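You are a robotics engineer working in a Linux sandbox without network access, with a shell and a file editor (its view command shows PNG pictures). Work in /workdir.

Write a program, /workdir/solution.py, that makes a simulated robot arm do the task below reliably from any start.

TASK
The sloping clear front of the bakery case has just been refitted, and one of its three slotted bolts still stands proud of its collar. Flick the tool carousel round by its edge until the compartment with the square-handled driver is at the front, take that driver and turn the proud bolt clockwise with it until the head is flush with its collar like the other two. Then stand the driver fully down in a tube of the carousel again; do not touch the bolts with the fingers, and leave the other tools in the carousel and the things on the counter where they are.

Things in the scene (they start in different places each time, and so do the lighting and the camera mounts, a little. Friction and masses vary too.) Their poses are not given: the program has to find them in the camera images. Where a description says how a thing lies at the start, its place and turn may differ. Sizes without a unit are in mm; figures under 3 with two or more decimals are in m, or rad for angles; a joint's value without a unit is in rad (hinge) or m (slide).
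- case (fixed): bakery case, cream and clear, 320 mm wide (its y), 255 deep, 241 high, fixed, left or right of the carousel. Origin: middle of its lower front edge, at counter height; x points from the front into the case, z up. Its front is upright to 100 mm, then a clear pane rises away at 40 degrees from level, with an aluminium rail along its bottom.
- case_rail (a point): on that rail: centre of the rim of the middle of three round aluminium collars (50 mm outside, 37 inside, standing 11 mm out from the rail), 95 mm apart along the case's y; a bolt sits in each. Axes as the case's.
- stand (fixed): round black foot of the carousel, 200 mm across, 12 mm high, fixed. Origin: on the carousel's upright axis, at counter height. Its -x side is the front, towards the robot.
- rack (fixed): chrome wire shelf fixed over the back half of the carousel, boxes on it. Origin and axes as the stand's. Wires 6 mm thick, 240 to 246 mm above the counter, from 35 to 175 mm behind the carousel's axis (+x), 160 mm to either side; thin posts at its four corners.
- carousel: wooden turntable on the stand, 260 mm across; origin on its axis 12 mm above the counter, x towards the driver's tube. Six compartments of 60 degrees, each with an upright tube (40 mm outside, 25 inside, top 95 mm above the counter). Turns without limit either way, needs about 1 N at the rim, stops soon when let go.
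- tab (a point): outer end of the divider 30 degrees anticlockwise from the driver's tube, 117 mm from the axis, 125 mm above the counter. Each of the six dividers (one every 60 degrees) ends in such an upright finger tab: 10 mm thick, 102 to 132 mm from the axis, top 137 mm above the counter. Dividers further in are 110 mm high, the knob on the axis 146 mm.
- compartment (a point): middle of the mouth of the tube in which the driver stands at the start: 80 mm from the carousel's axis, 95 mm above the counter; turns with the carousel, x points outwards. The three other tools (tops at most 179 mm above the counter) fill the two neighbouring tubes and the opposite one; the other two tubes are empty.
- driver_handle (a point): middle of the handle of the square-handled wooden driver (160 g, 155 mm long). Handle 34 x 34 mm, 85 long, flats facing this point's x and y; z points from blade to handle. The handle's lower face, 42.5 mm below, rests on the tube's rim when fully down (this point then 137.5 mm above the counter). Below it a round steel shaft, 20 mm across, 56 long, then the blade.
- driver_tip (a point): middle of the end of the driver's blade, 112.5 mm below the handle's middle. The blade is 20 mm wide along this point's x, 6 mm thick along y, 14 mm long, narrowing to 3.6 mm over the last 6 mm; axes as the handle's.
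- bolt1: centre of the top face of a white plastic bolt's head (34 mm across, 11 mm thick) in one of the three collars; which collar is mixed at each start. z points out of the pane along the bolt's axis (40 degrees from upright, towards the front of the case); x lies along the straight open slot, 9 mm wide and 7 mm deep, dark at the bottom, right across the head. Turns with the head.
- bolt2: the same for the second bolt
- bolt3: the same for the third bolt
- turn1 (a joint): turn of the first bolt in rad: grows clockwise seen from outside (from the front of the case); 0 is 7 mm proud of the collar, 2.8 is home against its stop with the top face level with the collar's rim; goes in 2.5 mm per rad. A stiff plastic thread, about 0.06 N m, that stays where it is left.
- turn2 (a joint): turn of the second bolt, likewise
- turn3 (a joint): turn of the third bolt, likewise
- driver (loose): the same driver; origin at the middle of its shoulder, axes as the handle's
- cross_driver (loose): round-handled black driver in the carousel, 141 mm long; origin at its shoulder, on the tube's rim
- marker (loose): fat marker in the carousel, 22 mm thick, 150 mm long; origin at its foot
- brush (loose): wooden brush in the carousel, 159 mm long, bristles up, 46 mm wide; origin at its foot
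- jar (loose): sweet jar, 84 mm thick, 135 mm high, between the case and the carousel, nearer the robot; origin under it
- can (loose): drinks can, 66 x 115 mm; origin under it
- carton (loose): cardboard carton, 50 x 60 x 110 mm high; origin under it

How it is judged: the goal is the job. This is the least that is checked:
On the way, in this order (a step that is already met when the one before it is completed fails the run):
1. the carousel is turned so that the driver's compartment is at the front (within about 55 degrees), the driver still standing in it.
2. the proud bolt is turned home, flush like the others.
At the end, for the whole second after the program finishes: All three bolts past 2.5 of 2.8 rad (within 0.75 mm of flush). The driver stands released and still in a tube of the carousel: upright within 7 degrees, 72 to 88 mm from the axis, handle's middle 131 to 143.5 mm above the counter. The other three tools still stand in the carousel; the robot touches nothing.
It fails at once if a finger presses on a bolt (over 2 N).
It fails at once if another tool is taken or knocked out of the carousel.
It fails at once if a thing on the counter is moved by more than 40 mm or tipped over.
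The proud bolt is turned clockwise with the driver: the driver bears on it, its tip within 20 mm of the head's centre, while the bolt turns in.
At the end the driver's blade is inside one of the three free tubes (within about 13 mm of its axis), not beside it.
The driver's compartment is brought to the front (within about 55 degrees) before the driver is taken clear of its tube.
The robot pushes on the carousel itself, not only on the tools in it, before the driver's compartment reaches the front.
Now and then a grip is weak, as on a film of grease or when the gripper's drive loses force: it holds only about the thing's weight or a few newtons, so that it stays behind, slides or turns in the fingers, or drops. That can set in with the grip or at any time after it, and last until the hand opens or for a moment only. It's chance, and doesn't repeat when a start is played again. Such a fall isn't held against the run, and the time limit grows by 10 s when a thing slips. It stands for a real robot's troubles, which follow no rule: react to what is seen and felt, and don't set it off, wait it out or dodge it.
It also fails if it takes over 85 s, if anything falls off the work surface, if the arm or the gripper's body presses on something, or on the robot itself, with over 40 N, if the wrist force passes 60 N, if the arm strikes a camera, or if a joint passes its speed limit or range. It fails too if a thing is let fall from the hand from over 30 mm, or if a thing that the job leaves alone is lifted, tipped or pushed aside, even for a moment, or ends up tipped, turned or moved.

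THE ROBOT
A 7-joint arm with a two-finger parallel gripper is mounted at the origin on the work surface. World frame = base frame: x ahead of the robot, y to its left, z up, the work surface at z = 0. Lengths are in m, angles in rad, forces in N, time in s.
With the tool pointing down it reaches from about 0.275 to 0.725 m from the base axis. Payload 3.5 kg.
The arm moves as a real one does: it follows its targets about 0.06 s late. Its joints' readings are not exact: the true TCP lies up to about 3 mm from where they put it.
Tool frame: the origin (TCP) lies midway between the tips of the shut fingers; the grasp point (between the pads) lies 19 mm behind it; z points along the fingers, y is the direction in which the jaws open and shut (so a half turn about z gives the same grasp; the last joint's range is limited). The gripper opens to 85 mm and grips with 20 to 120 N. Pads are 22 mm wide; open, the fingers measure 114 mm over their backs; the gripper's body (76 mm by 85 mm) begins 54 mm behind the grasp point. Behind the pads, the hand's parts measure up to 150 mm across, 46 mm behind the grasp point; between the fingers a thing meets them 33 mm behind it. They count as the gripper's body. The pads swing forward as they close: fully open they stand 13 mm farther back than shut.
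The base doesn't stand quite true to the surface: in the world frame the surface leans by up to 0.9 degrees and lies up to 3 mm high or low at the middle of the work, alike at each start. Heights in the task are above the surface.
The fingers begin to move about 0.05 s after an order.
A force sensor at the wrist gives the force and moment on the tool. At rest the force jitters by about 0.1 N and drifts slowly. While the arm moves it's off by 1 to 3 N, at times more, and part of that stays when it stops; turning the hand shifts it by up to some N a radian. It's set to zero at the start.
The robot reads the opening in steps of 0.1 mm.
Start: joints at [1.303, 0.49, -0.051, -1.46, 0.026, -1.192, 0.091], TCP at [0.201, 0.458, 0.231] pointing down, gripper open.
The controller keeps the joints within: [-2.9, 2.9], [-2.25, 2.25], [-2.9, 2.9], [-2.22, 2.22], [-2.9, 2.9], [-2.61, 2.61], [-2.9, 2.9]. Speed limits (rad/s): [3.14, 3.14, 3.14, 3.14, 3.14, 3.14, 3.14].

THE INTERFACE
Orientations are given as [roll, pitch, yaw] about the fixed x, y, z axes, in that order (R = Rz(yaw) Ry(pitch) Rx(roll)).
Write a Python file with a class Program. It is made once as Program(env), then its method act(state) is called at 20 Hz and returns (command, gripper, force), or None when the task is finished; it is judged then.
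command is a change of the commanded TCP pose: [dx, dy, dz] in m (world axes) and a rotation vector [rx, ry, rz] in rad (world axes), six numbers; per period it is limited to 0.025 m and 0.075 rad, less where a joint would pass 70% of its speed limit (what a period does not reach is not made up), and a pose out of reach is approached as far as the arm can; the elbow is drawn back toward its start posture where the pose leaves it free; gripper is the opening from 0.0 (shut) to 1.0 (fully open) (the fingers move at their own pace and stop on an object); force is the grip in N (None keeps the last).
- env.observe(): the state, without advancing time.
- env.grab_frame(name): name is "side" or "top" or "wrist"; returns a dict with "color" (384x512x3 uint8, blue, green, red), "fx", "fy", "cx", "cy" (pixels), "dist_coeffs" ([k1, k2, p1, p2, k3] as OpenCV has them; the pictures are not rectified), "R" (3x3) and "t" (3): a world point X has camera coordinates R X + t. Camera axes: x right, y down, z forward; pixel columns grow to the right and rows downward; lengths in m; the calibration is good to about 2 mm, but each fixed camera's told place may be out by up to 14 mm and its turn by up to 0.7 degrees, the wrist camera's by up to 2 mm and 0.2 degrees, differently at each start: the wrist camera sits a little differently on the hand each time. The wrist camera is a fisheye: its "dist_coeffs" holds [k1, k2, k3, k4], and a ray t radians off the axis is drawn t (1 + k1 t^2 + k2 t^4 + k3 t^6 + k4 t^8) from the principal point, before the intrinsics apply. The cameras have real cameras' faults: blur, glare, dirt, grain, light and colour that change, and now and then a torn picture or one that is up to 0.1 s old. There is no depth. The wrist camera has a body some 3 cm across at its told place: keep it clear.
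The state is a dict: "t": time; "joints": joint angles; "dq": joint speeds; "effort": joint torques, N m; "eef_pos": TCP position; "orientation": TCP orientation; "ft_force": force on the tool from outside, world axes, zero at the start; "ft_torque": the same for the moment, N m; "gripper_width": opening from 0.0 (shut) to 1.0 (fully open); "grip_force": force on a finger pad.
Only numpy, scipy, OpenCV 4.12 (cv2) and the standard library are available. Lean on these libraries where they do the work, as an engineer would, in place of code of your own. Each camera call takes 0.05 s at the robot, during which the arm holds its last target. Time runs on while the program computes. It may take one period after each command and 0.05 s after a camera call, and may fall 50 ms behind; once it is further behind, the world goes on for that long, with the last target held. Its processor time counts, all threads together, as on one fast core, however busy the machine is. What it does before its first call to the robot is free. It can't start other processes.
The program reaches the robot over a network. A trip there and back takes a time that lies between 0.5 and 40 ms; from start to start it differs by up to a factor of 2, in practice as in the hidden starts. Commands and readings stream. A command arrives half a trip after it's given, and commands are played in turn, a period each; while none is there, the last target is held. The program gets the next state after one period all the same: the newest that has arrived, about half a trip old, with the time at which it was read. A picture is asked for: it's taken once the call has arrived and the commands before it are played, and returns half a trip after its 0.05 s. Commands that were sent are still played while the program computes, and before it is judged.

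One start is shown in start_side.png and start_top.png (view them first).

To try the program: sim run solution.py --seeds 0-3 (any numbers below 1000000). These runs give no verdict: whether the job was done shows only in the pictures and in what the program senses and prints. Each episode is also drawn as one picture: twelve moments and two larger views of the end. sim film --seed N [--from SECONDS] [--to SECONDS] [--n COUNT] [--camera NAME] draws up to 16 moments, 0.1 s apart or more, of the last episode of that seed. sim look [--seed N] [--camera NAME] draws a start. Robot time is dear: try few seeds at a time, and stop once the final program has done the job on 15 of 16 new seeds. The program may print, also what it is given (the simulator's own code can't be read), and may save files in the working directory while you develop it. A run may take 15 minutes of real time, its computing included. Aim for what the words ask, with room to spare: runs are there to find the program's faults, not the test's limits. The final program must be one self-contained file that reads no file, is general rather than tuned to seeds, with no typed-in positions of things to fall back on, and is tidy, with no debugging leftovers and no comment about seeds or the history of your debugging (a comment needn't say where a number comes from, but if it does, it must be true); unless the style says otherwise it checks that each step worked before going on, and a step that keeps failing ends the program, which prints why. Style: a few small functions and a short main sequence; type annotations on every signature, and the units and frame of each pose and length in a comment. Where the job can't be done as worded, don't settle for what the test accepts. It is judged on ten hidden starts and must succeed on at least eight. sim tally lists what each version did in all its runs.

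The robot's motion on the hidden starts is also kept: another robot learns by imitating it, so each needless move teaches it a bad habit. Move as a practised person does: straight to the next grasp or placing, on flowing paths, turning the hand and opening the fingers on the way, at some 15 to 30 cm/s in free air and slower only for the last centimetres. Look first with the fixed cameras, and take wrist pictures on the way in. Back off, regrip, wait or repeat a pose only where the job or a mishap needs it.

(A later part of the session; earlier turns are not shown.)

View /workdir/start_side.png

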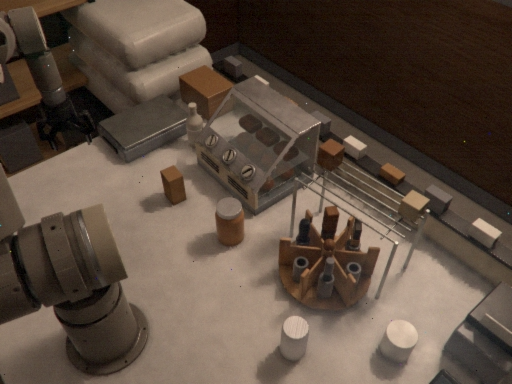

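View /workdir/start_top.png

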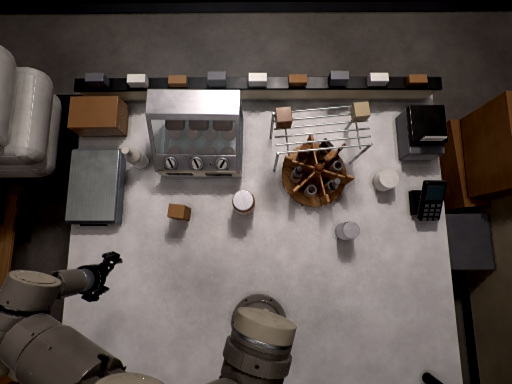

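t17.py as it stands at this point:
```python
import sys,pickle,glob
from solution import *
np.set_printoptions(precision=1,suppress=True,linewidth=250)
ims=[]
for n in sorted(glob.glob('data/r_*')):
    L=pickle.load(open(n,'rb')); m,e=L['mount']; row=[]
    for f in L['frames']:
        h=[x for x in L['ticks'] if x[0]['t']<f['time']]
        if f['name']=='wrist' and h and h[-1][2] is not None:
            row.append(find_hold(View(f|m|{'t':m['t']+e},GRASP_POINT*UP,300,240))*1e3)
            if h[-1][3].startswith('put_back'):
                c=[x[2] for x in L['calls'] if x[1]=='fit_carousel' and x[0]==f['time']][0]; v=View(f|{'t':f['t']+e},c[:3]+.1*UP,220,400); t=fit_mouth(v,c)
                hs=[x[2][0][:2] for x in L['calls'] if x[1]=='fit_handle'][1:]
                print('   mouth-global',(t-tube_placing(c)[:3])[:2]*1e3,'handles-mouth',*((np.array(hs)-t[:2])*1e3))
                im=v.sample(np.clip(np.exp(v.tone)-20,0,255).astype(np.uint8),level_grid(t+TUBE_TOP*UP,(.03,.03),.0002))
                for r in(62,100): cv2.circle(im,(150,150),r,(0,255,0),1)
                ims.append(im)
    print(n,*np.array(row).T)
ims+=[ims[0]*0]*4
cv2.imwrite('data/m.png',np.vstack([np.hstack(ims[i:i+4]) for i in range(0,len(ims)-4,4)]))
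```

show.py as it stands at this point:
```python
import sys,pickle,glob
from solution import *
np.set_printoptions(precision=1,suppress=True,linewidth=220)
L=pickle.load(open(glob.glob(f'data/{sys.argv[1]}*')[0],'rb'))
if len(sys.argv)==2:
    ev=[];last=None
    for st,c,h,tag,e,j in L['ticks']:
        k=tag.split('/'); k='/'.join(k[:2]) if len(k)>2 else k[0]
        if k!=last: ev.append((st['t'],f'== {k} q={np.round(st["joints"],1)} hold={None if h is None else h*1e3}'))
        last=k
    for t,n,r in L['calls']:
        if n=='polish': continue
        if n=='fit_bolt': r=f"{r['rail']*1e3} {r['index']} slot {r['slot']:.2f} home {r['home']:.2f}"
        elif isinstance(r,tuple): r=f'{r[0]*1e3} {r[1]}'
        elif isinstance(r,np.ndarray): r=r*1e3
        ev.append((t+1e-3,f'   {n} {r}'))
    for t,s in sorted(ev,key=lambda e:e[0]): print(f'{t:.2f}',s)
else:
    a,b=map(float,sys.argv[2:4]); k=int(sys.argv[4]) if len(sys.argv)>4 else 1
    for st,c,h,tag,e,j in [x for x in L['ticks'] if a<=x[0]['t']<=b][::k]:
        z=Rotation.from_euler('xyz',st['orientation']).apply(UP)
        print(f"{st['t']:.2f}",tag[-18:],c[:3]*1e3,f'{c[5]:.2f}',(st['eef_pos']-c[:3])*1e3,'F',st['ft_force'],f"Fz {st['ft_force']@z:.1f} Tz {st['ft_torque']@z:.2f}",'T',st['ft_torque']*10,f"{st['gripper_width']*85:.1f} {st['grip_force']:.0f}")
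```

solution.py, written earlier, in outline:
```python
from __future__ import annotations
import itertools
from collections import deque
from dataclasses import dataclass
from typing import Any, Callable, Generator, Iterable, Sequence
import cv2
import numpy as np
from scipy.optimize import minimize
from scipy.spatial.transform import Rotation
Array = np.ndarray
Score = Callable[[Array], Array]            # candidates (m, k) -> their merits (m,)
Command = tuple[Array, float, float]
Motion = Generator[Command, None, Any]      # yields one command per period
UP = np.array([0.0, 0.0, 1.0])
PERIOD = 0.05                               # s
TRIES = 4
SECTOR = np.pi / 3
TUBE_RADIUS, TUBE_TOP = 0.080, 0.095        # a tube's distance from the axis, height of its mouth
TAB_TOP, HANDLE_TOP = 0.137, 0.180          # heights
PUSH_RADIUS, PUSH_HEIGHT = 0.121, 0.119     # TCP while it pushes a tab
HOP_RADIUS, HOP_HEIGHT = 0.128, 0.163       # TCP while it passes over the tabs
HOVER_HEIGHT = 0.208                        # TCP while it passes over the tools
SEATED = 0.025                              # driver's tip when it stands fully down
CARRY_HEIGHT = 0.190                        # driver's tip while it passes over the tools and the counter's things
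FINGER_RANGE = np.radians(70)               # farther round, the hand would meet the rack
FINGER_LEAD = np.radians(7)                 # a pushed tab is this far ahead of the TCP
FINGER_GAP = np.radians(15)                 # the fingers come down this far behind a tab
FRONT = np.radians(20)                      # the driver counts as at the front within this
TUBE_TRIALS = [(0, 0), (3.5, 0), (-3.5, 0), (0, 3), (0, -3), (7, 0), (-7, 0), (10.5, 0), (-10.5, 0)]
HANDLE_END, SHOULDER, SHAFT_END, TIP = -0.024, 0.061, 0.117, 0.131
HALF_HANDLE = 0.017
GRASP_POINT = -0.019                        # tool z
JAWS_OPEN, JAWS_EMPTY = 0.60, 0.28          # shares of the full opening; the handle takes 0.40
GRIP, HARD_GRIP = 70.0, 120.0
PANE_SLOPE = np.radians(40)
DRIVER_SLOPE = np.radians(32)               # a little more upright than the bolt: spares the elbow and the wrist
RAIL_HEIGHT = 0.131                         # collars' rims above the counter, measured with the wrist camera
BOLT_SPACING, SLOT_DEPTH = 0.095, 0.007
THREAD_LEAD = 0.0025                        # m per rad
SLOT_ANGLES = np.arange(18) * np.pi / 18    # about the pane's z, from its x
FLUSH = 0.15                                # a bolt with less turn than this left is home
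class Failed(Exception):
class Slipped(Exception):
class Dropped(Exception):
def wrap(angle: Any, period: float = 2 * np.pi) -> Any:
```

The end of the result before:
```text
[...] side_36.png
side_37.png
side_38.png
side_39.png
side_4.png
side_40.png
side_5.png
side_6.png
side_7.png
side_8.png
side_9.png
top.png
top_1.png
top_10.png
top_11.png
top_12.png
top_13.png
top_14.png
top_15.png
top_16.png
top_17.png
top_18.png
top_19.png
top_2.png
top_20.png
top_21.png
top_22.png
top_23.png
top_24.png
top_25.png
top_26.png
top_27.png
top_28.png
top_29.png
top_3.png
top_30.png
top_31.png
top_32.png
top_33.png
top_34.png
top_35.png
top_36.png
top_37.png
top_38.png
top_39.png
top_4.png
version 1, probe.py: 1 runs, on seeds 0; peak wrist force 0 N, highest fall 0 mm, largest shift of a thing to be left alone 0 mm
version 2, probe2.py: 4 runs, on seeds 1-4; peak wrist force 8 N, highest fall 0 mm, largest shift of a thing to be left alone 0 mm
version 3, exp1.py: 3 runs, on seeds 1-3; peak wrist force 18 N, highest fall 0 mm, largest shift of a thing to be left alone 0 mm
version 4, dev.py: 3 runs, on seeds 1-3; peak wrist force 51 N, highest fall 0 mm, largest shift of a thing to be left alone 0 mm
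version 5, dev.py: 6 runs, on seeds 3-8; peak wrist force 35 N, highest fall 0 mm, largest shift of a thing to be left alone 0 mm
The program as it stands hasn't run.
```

```bash
cd /workdir && cat -n solution.py | sed -n 795,900p; python3 t17.py; python3 show.py r_550_-270; python3 show.py r_515_100
```

View /workdir/data/m.png

```text
   795	        yield from robot.move(over_tube(TUBE_TOP + 0.03), 0.2)
   796	        yield from robot.settle()
   797	        retake(robot, read)
   798	    legs = [(TUBE_TOP + 0.008, 0.1), (TUBE_TOP - 0.020, 0.025), (SEATED + 0.008, 0.12), (SEATED - 0.014, 0.025)]
   799	    for along, across in TUBE_TRIALS:
   800	        aside = 0.001 * (along * heading(spin) + across * heading(spin + np.pi / 2))
   801	        if along or across:
   802	            yield from robot.move(over_tube(TUBE_TOP + 0.010, aside), 0.05)
   803	            yield from robot.settle(6)
   804	        yield from robot.feel([(over_tube(z, aside), speed) for z, speed in legs if z < tip_height()], -UP)
   805	        if tip_height() < SEATED + 0.02:
   806	            break
   807	        yield from robot.move(robot.goal + np.r_[(TUBE_TOP + 0.010 - tip_height()) * UP, 0, 0, 0], 0.08)
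   808	    else:
   809	        raise Failed("the driver does not go into its tube")
   810	    robot.hold, robot.jaws, robot.correcting = None, JAWS_OPEN, False
   811	    scene.blade = spin - scene.carousel[3]
   812	    yield from robot.settle(5)
   813	    yield from robot.move(np.r_[robot.goal[:2], scene.carousel[2] + HOVER_HEIGHT, robot.goal[3:]], 0.2)
   814	
   815	
   816	def job(robot: Robot) -> Motion:
   817	    scene = survey(robot.env)
   818	    yield from approach_carousel(robot, scene)
   819	    yield from flick(robot, scene)
   820	    for _ in range(TRIES + 1):
   821	        driver = yield from visit_driver(robot, scene)
   822	        if driver is None:
   823	            raise Failed("the driver is not standing in its tube")
   824	        if scene.bolt_home:
   825	            print("done: the bolt is home and the driver stands in its tube")
   826	            return
   827	        try:
   828	            try:
   829	                yield from take_driver(robot, scene, driver)
   830	                yield from drive_bolt(robot, scene)
   831	            except Slipped:
   832	                print("the grip is failing: standing the driver in its tube to take it anew")
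   833	            yield from put_back(robot, scene)
   834	        except Dropped:
   835	            print("the driver has left the fingers")
   836	            robot.skip_to(robot.sent[-1])
   837	            yield from robot.move(robot.goal + np.r_[0.03 * UP, 0, 0, 0])
   838	    raise Failed("the driver keeps slipping")
   839	
   840	
   841	class Program:
   842	    def __init__(self, env: Any) -> None:
   843	        self.robot = Robot(env)
   844	        self.motion = job(self.robot)
   845	
   846	    def act(self, state: dict) -> Command | None:
   847	        self.robot.state = state
   848	        try:
   849	            return next(self.motion, None)
   850	        except Failed as reason:
   851	            print(f"stopped: {reason}")
   852	            return None
   mouth-global [-0.6 -0.1] handles-mouth [ 0.3 -1. ]
data/r_470_-280_111.pkl [-2.3 -3.5 -3.5 -2.6 -3.3] [-20.3 -26.5 -17.8 -10.1  -5.3]
   mouth-global [-0.1  1. ] handles-mouth [ 1.4 -1.1] [-0.  -1.2]
data/r_475_175_110.pkl [-3.  -2.6 -2.9 -6.2 -2.9] [ -1.3 -10.3 -12.8   3.7  -6.5]
   mouth-global [-1.4 -0.6] handles-mouth [ 3.3 -1.2] [ 0.8 -0.7]
data/r_480_225_84.pkl [-1.3 -0.3 -0.  -2.3 -3. ] [-6.8  2.2  4.4  1.5  5.2]
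   mouth-global [ 0.7 -0.7] handles-mouth [-0.3  1.4] [-0.3 -0.1]
data/r_480_270_107.pkl [-2.  -2.4 -2.3 -2.4 -2.5] [-25.  -19.9 -16.8 -26.3 -27.8]
   mouth-global [-0.4 -1. ] handles-mouth [1.4 0.5] [ 2. -2.]
data/r_515_-245_128.pkl [-1.6 -1.9 -1.9 -1.9 -1.8] [-27.6 -23.5 -14.2 -11.5 -12.1]
   mouth-global [-0.4  1.4] handles-mouth [ 1.1 -2.1] [ 1.6 -3.9]
data/r_515_100_90.pkl [-1.5 -1.8 -2.  -1.  -1.2] [-29.  -20.5 -14.7 -25.2 -19.9]
   mouth-global [-2.1 -0.2] handles-mouth [ 3.1 -2.5] [ 3.4 -3.3] [ 4.5 -2.1]
data/r_520_-210_138.pkl [-1.6 -1.8 -1.8 -1.3 -1.4 -1.9] [-32.5 -19.9  -9.1  -8.6 -11.4  -0. ]
   mouth-global [-1.4 -0.1] handles-mouth [ 1.4 -4.9] [ 2.4 -3.9]
data/r_550_-270_105.pkl [-2.5 -2.2 -3.5 -2.1 -3.1 -2.8] [-35.4 -37.9 -26.2 -30.    4.2 -42.8]
0.06 == approach_carousel q=[ 1.3  0.5 -0.  -1.5  0.  -1.2  0.1] hold=None
0.06    spot_carousel [ 550. -270.    0.    0.]
0.06    odd_one_out 1
3.33 == flick/arc q=[-0.3  0.6 -0.3 -1.5  0.2 -1.1 -0.7] hold=None
3.33    fit_fingertips [ 0. -1.  0.]
3.33    fit_carousel [ 554.9 -262.    -7.4 -414. ]
3.33    face_driver [ 554.9 -262.    -7.4 -414. ]
3.33    fit_rack_yaw 0.010000000000000009
3.33    fit_handle [ 628.2 -294.    -7.4 1873.6] True
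3.75 == flick q=[-0.3  0.6 -0.3 -1.5  0.2 -1.1 -0.8] hold=None
4.05 == flick/arc q=[-0.4  0.7 -0.1 -1.4  0.1 -1.  -0.9] hold=None
5.40 == flick q=[-0.   0.8 -0.4 -1.4  0.3 -1.   0.5] hold=None
5.50 == flick/arc q=[ 0.   0.8 -0.4 -1.4  0.3 -1.   0.6] hold=None
6.50 == flick q=[-0.2  0.6 -0.2 -1.6  0.1 -1.  -0.1] hold=None
6.80 == flick/arc q=[-0.4  0.6 -0.1 -1.6  0.1 -1.  -0.4] hold=None
7.80 == flick q=[-0.1  0.7 -0.3 -1.5  0.2 -0.9  0.5] hold=None
8.30 == visit_driver q=[-0.   0.7 -0.3 -1.4  0.2 -1.   0.8] hold=None
9.25 == take_driver q=[-0.4  0.7 -0.1 -1.3  0.  -1.2  0.1] hold=None
9.25    fit_carousel [  555.   -262.2    -7.8 -2937.8]
9.25    fit_handle [  476.   -281.7    -7.5 -3714.5] True
10.87 == put_back q=[-0.4  0.7 -0.  -1.4  0.  -1.1  0.1] hold=[ -2.3 -36.1]
10.87    find_hold [ -2.3 -36.1]
12.49 == visit_driver q=[-0.4  0.7 -0.  -1.4  0.  -1.   0.1] hold=None
13.04 == take_driver q=[-0.4  0.6 -0.  -1.3  0.  -1.2  0.1] hold=None
13.04    fit_carousel [  554.6  -262.2    -5.9 -2934.7]
13.04    fit_handle [  477.   -280.7    -7.  -3707.7] True
14.66    find_hold [ -1.8 -39.8]
15.07 == drive_bolt q=[-0.4  0.6  0.  -1.3 -0.  -1.3  0.1] hold=[ -1.8 -39.8]
16.63    find_hold [ -3.4 -26.1]
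18.10 == drive_bolt/turn_bolt q=[ 0.5  0.1  0.1 -2.1 -0.6 -0.6 -1.3] hold=[ -2.3 -31.5]
18.10    fit_bolt [576.  173.1 134.4 -72.1] 1 slot 2.49 home 0.44
18.10    find_hold [ -2.1 -30.1]
19.67 == drive_bolt q=[ 0.8  0.4 -0.2 -2.  -0.7 -0.4 -1.3] hold=[ -2.3 -31.5]
22.57 == drive_bolt/turn_bolt q=[ 1.2  0.7 -0.8 -1.8  0.3 -0.4  0.5] hold=[ -2.3 -31.5]
22.87 == drive_bolt q=[ 1.2  0.7 -0.8 -1.8  0.2 -0.3  0.5] hold=[ -2.3 -31.5]
23.62 == put_back q=[ 1.4  0.6 -0.9 -1.8  0.1 -0.4  0.6] hold=[-3.2  4. ]
23.62    fit_bolt [575.5 173.9 134.9 -66.4] 1 slot 0.30 home 0.32
23.62    find_hold [-3.2  4. ]
26.28    fit_carousel [  554.6  -261.6    -7.1 -2951.6]
26.28    find_hold [ -2.6 -44. ]
38.36 ==  q=[-0.4  0.6 -0.  -1.4  0.  -1.1 -0.5] hold=[ -2.6 -44. ]
0.06 == approach_carousel q=[ 1.3  0.5 -0.  -1.5  0.  -1.2  0.1] hold=None
0.06    spot_carousel [515. 100.   0.   0.]
0.06    odd_one_out 1
2.02 == flick/arc q=[ 0.8  0.4 -0.4 -1.8  0.2 -1.   0.3] hold=None
2.03    fit_fingertips [-0.7 -0.7  0. ]
2.03    fit_carousel [ 509.2   99.1   -3.7 -189.2]
2.03    face_driver [509.2  99.1  -3.7 858. ]
2.03    fit_rack_yaw -0.09
2.03    fit_handle [561.7 158.6  -3.7 591. ] True
2.90 == flick q=[ 0.8  0.6 -0.4 -1.6  0.3 -1.   1. ] hold=None
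3.20 == flick/arc q=[ 0.8  0.7 -0.4 -1.5  0.3 -1.   1.3] hold=None
4.95 == flick q=[ 0.1  0.5  0.  -1.9 -0.  -0.8 -0.7] hold=None
5.45 == take_driver q=[ 0.1  0.4  0.  -1.8 -0.  -0.9 -0.9] hold=None
7.15    fit_carousel [ 508.5   99.5   -3.  2839.9]
7.15    fit_handle [ 432.7  122.2   -3.  2626.4] True
8.72    find_hold [ -1.5 -28.2] 0.6885157823562622
9.13 == drive_bolt q=[ 0.5  0.4 -0.2 -1.6  0.1 -1.2  0.8] hold=[-1.2 26.3]
10.18    find_hold [ -1.6 -21.5] 0.9347225427627563
11.50 == drive_bolt/turn_bolt q=[-0.6  0.3 -0.2 -1.7  0.6 -0.7 -0.5] hold=[ -1.8 -19. ]
11.50    fit_bolt [ 550.6 -334.   130.3  -96.6] 1 slot 2.77 home 0.34
11.50    find_hold [ -2.  -13.3] 0.9190716743469238
13.32 == drive_bolt q=[-0.7  0.4 -0.  -1.7  0.6 -0.6 -0.6] hold=[ -1.8 -19. ]
16.18 == drive_bolt/turn_bolt q=[-0.5  0.6 -0.3 -1.5  0.7 -0.7  2. ] hold=[ -1.8 -19. ]
16.48 == drive_bolt q=[-0.5  0.5 -0.3 -1.6  0.7 -0.7  1.9] hold=[ -1.8 -19. ]
17.23 == put_back q=[-0.5  0.4 -0.3 -1.6  0.6 -0.8  2. ] hold=[ -1.4 -19.7]
17.23    fit_bolt [ 550.1 -331.1  128.2 -115.2] 1 slot 0.42 home 0.34
17.23    find_hold [ -1.1 -22.9] 0.9052141904830933
19.89    fit_carousel [ 508.4   99.3   -2.5 2842.4]
19.89    find_hold [ -1.2 -16. ] 0.7926851511001587
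23.16 == settle q=[ 0.5  0.5 -0.1 -1.7  0.  -0.9  1.4] hold=None
23.66 ==  q=[ 0.5  0.4 -0.1 -1.7  0.  -1.   1.4] hold=None
23.66    fit_carousel [ 508.4   99.6   -1.9 2840.8]
23.66    fit_handle [ 433.1  120.4   -1.9 2147.8] True
```

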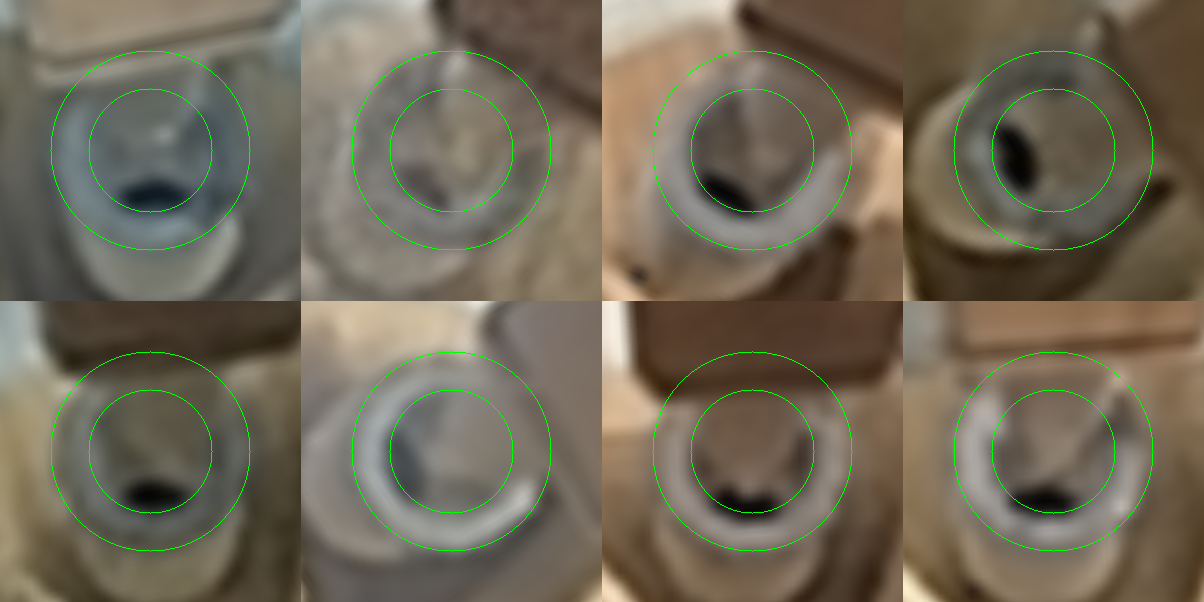

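```bash
cd /workdir && cat > t18.py <<'E'
import sys,pickle,glob
from solution import *
np.set_printoptions(precision=1,suppress=True,linewidth=250)
for n in sorted(glob.glob('data/r_*')):
    L=pickle.load(open(n,'rb')); T=L['ticks']; print(n)
    for i,(st,c,h,tag,e,j) in enumerate(T):
        if not tag.startswith('put_back') or h is None or i<12 or i>len(T)-5: continue
        R=Rotation.from_euler('xyz',st['orientation']); tip=st['eef_pos']+R.apply(in_hand(TIP*UP,h[None])[0])
        b=T[i-5][0]; F=st['ft_force']-b['ft_force']; M=st['ft_torque']-b['ft_torque']
        if F[2]>2.5:
            out=[]
            for d in (0,):
                # moment about tip if the moment is told about the TCP
                Mt=M-np.cross(tip-st['eef_pos'],F)
            print(f"  {st['t']:.2f} tip",tip*1e3,'F',F,'M',M*100,'r(tcp ref)',np.array([-Mt[1],Mt[0]])/F[2]*1e3, f'spin {c[5]:.2f}')
E
python3 t18.py
```

```text
data/r_470_-280_111.pkl
  21.84 tip [ 401.  -247.6  179.4] F [ 0.4 -1.4  3.6] M [-11.4  -5.7  -2.7] r(tcp ref) [ 3.9 11.9] spin 0.20
  21.89 tip [ 400.4 -256.8  175.9] F [ 0.9 -3.1  3.7] M [-21.2 -13.7  -2.1] r(tcp ref) [10.  34.8] spin 0.20
  21.99 tip [ 400.2 -265.1  163.1] F [0.1 0.  2.5] M [-15.5 -11.8  -1.5] r(tcp ref) [ 44.2 -62.4] spin 0.20
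data/r_475_175_110.pkl
  20.39 tip [401.3 169.1  94.1] F [-1.9 -0.6 10.4] M [-21.8  26.1  -1.7] r(tcp ref) [ -4.7 -15.1] spin -0.54
  20.44 tip [401.6 169.1  93.6] F [-2.2 -0.1 18.2] M [-20.   51.7  -1.1] r(tcp ref) [-14.8 -10.6] spin -0.54
  20.49 tip [401.2 169.1  93.5] F [0.  1.5 9. ] M [ 31.8 -23.3   2.3] r(tcp ref) [25.9 17.2] spin -0.54
  21.69 tip [403.8 168.1  94.3] F [-3.1 -0.1 16.9] M [-18.4  77.1   0.5] r(tcp ref) [-25.3 -10.4] spin -0.54
  21.74 tip [404.2 168.   94. ] F [-4.8 -0.5 28. ] M [-24.3 129.4  -2.7] r(tcp ref) [-27.   -6.9] spin -0.54
  21.79 tip [403.8 167.7  94. ] F [-1.3  0.6 16.9] M [19.4 45.4  2.2] r(tcp ref) [-18.3   7.2] spin -0.54
  21.84 tip [403.  167.6  94.4] F [1.  0.8 4.2] M [ 13.2 -40.    1. ] r(tcp ref) [67.8 10. ] spin -0.54
data/r_480_225_84.pkl
  22.57 tip [404.9 213.   94.5] F [0.2 0.5 7.1] M [-11.   13.3  -0.8] r(tcp ref) [-21.9 -23.8] spin -0.45
  22.62 tip [404.6 213.   93.5] F [-0.3  0.1  7.2] M [5.9 1.6 0.4] r(tcp ref) [2.5 6.6] spin -0.45
  23.82 tip [407.  212.2  92.9] F [-0.2  0.2  6. ] M [-10.7  15.4   0.3] r(tcp ref) [-21.2 -21.4] spin -0.45
  23.87 tip [407.1 212.   92.1] F [-0.3 -0.3  6. ] M [ 5.1  2.1 -0.2] r(tcp ref) [ 1.6 14.3] spin -0.45
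  26.67 tip [401.1 215.6  23.2] F [-0.7  0.5  3.9] M [ 5.9 -4.1  0.4] r(tcp ref) [29.8  1.4] spin -0.45
data/r_480_270_107.pkl
  19.10 tip [413.1 290.2 180.4] F [0.8 2.3 2.6] M [ 19.7 -10.    0.9] r(tcp ref) [  3.3 -19.7] spin -1.01
data/r_515_-245_128.pkl
data/r_515_100_90.pkl
  19.24 tip [435.9 107.3 184.7] F [-2.  -0.8  3. ] M [12.6 -4.5  1.1] r(tcp ref) [89.2 72.7] spin -1.01
  19.34 tip [434.8 120.5 175.6] F [-0.2  2.1  3. ] M [13.5 -1.9 -0.3] r(tcp ref) [ 12.5 -32.7] spin -1.00
data/r_520_-210_138.pkl
  11.64 tip [ 447.7 -231.    68.4] F [0.3 0.3 6. ] M [27.9  8.7  2.1] r(tcp ref) [-17.   43.1] spin 0.27
  12.44 tip [ 447.  -226.2   19.4] F [-0.8  2.3  3.4] M [61.9 15.5  1.9] r(tcp ref) [-18.  110.1] spin 0.27
  12.49 tip [ 447.3 -226.2   18.5] F [-0.8  2.2  3.9] M [54.1 13.6  1.5] r(tcp ref) [-11.9  76.7] spin 0.27
  12.54 tip [ 447.3 -226.2   17.2] F [0.4 1.  3.6] M [41.9  4.8 -0.2] r(tcp ref) [-25.6  85.3] spin 0.27
  28.03 tip [ 447.  -226.9   63.9] F [-0.3  0.1  2.6] M [ 0.5 -1.  -1.2] r(tcp ref) [15.7 -0.5] spin 0.07
data/r_550_-270_105.pkl
  10.99 tip [ 475.8 -281.7   70.3] F [ 1.7 -0.5  5.8] M [  3.1 -10.8   1. ] r(tcp ref) [-10.2  12.8] spin -0.57
  11.04 tip [ 474.5 -280.6   67.9] F [-1.9 -0.4  2.7] M [-15.   28.1  -0.5] r(tcp ref) [-25.9 -43.6] spin -0.57
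  11.79 tip [ 477.7 -279.5   19.6] F [ 0.3 -0.4  4.7] M [  1.9 -13.6  -0.1] r(tcp ref) [21.9 12.4] spin -0.57
  24.58 tip [499.7  10.6 187.4] F [ 0.2 -1.1  2.8] M [ -2.8 -19.1  -1.3] r(tcp ref) [35.4 35.3] spin 0.06
  26.41 tip [ 471.7 -279.2  117.6] F [ 1.1 -0.6  2.6] M [-0.7 -0.6 -0.4] r(tcp ref) [-36.1  22. ] spin 0.06
  27.21 tip [ 477.8 -276.4   88.8] F [-1.   2.2 11.2] M [72.6  7.8  4.1] r(tcp ref) [ 2.9 43.6] spin 0.06
  27.26 tip [ 478.  -277.2   88.6] F [-1.8  1.3 18.3] M [49.2  5.9  4.6] r(tcp ref) [ 8.1 19.3] spin 0.06
  27.31 tip [ 477.7 -277.8   88.7] F [ 1.3 -1.   8.7] M [-23.1 -81.   -0.4] r(tcp ref) [ 77.4 -13.8] spin 0.06
  28.41 tip [ 479.1 -276.3   89. ] F [-1.   1.4 10.7] M [29.2  1.3  1.9] r(tcp ref) [10.1 12.8] spin 0.06
  28.46 tip [ 479.3 -276.8   88.9] F [-1.5  1.9 11.4] M [33.5 26.6  2.1] r(tcp ref) [-8.  11.2] spin 0.06
  28.51 tip [ 479.1 -277.    89. ] F [0.8 0.8 8.6] M [ -2.3 -27.1  -0.3] r(tcp ref) [ 22.7 -12.6] spin 0.06
  30.21 tip [ 472.6 -277.2   75.4] F [-2.   2.  13.7] M [74.3 71.6  3.8] r(tcp ref) [-35.3  38.5] spin 0.06
  30.26 tip [ 472.7 -277.6   75.3] F [-3.4  1.8 20.1] M [69.8 83.1  5. ] r(tcp ref) [-21.8  25.1] spin 0.06
  30.31 tip [ 472.3 -277.8   75.3] F [-0.9 -0.6 12.4] M [16.5  2.8  2.4] r(tcp ref) [ 6.6 18.8] spin 0.06
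  30.71 tip [ 473.5 -277.1   95. ] F [-0.3  1.4  3. ] M [29.9 23.1  2.5] r(tcp ref) [-67.4  49.7] spin 0.06
  31.56 tip [ 475.8 -273.1   89.1] F [-0.9  1.   8.8] M [22.7  6.1  1.8] r(tcp ref) [ 6.  13.7] spin 0.06
  31.61 tip [ 476.  -273.4   88.9] F [-2.1  1.  12.3] M [34.9 30.   1.3] r(tcp ref) [-5.1 19.7] spin 0.06
  31.66 tip [ 475.7 -273.6   89. ] F [ 0.7 -0.5  6.7] M [  0.2 -33.5  -0.3] r(tcp ref) [39.9  8.8] spin 0.06
  32.76 tip [ 476.  -279.9   88.6] F [-1.4  2.6 11.2] M [63.2 39.8  4.3] r(tcp ref) [-20.8  30.9] spin 0.06
  32.81 tip [ 476.3 -280.5   88.3] F [-2.6  0.9 16.1] M [14.8 46.8  1.3] r(tcp ref) [-10.7   3.2] spin 0.06
  32.86 tip [ 476.  -280.7   88.3] F [ 0.5 -0.3  8.6] M [-34.5 -35.4  -2.7] r(tcp ref) [ 35.7 -36.2] spin 0.06
  32.91 tip [ 475.4 -279.9   88.7] F [ 0.4 -0.8  3. ] M [-26.8 -16.   -1.2] r(tcp ref) [ 38.2 -59.2] spin 0.06
  33.96 tip [ 482.8 -275.9   89.2] F [-0.6  0.2  8.1] M [18.2  2.1 -0.8] r(tcp ref) [ 7.2 20.4] spin 0.06
  34.01 tip [ 483.1 -276.3   89.1] F [-2.7  1.2 11.1] M [30.3 40.8  2.1] r(tcp ref) [-9.4 15.6] spin 0.06
  34.06 tip [ 482.8 -276.3   89.2] F [ 0.4 -1.7  6. ] M [-36.9 -17.1  -3.3] r(tcp ref) [ 21.7 -31.1] spin 0.06
  35.26 tip [ 468.7 -277.4   89.7] F [-0.3  0.6  3.9] M [ 7.3 -4.2  0.7] r(tcp ref) [21.5  0.9] spin 0.06
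  35.31 tip [ 469.  -277.9   89.1] F [-1.6  0.6 12.2] M [35.7 34.3 -0.7] r(tcp ref) [-12.6  23.7] spin 0.06
  35.36 tip [ 469.3 -278.6   88.8] F [-1.4 -0.  16.8] M [ 7.3 42.   0.9] r(tcp ref) [-14.9   4.7] spin 0.06
  35.41 tip [ 468.9 -278.6   88.8] F [ 1.4 -1.7  9.3] M [-59.9 -35.2  -2.7] r(tcp ref) [ 22.  -44.4] spin 0.06
  35.46 tip [ 468.2 -277.7   89.2] F [0.8 0.3 4.7] M [-21.6 -39.8   0.1] r(tcp ref) [ 67.9 -52.3] spin 0.06
  36.76 tip [ 487.  -276.1   89.2] F [-2.   1.8 13.4] M [59.8 52.5  4. ] r(tcp ref) [-22.3  30.3] spin 0.06
  36.81 tip [ 487.2 -276.9   89.1] F [-2.6  0.9 19.8] M [38.6 51.9  3.3] r(tcp ref) [-11.2  14.6] spin 0.06
  36.86 tip [ 486.9 -277.3   89.2] F [ 0.6 -2.  10. ] M [-55.9 -34.8  -1.1] r(tcp ref) [ 28.9 -34. ] spin 0.06
  36.91 tip [ 486.1 -276.4   89.4] F [ 0.9 -1.5  3.9] M [-32.8 -20.6  -0.8] r(tcp ref) [ 29.3 -41.2] spin 0.06
```

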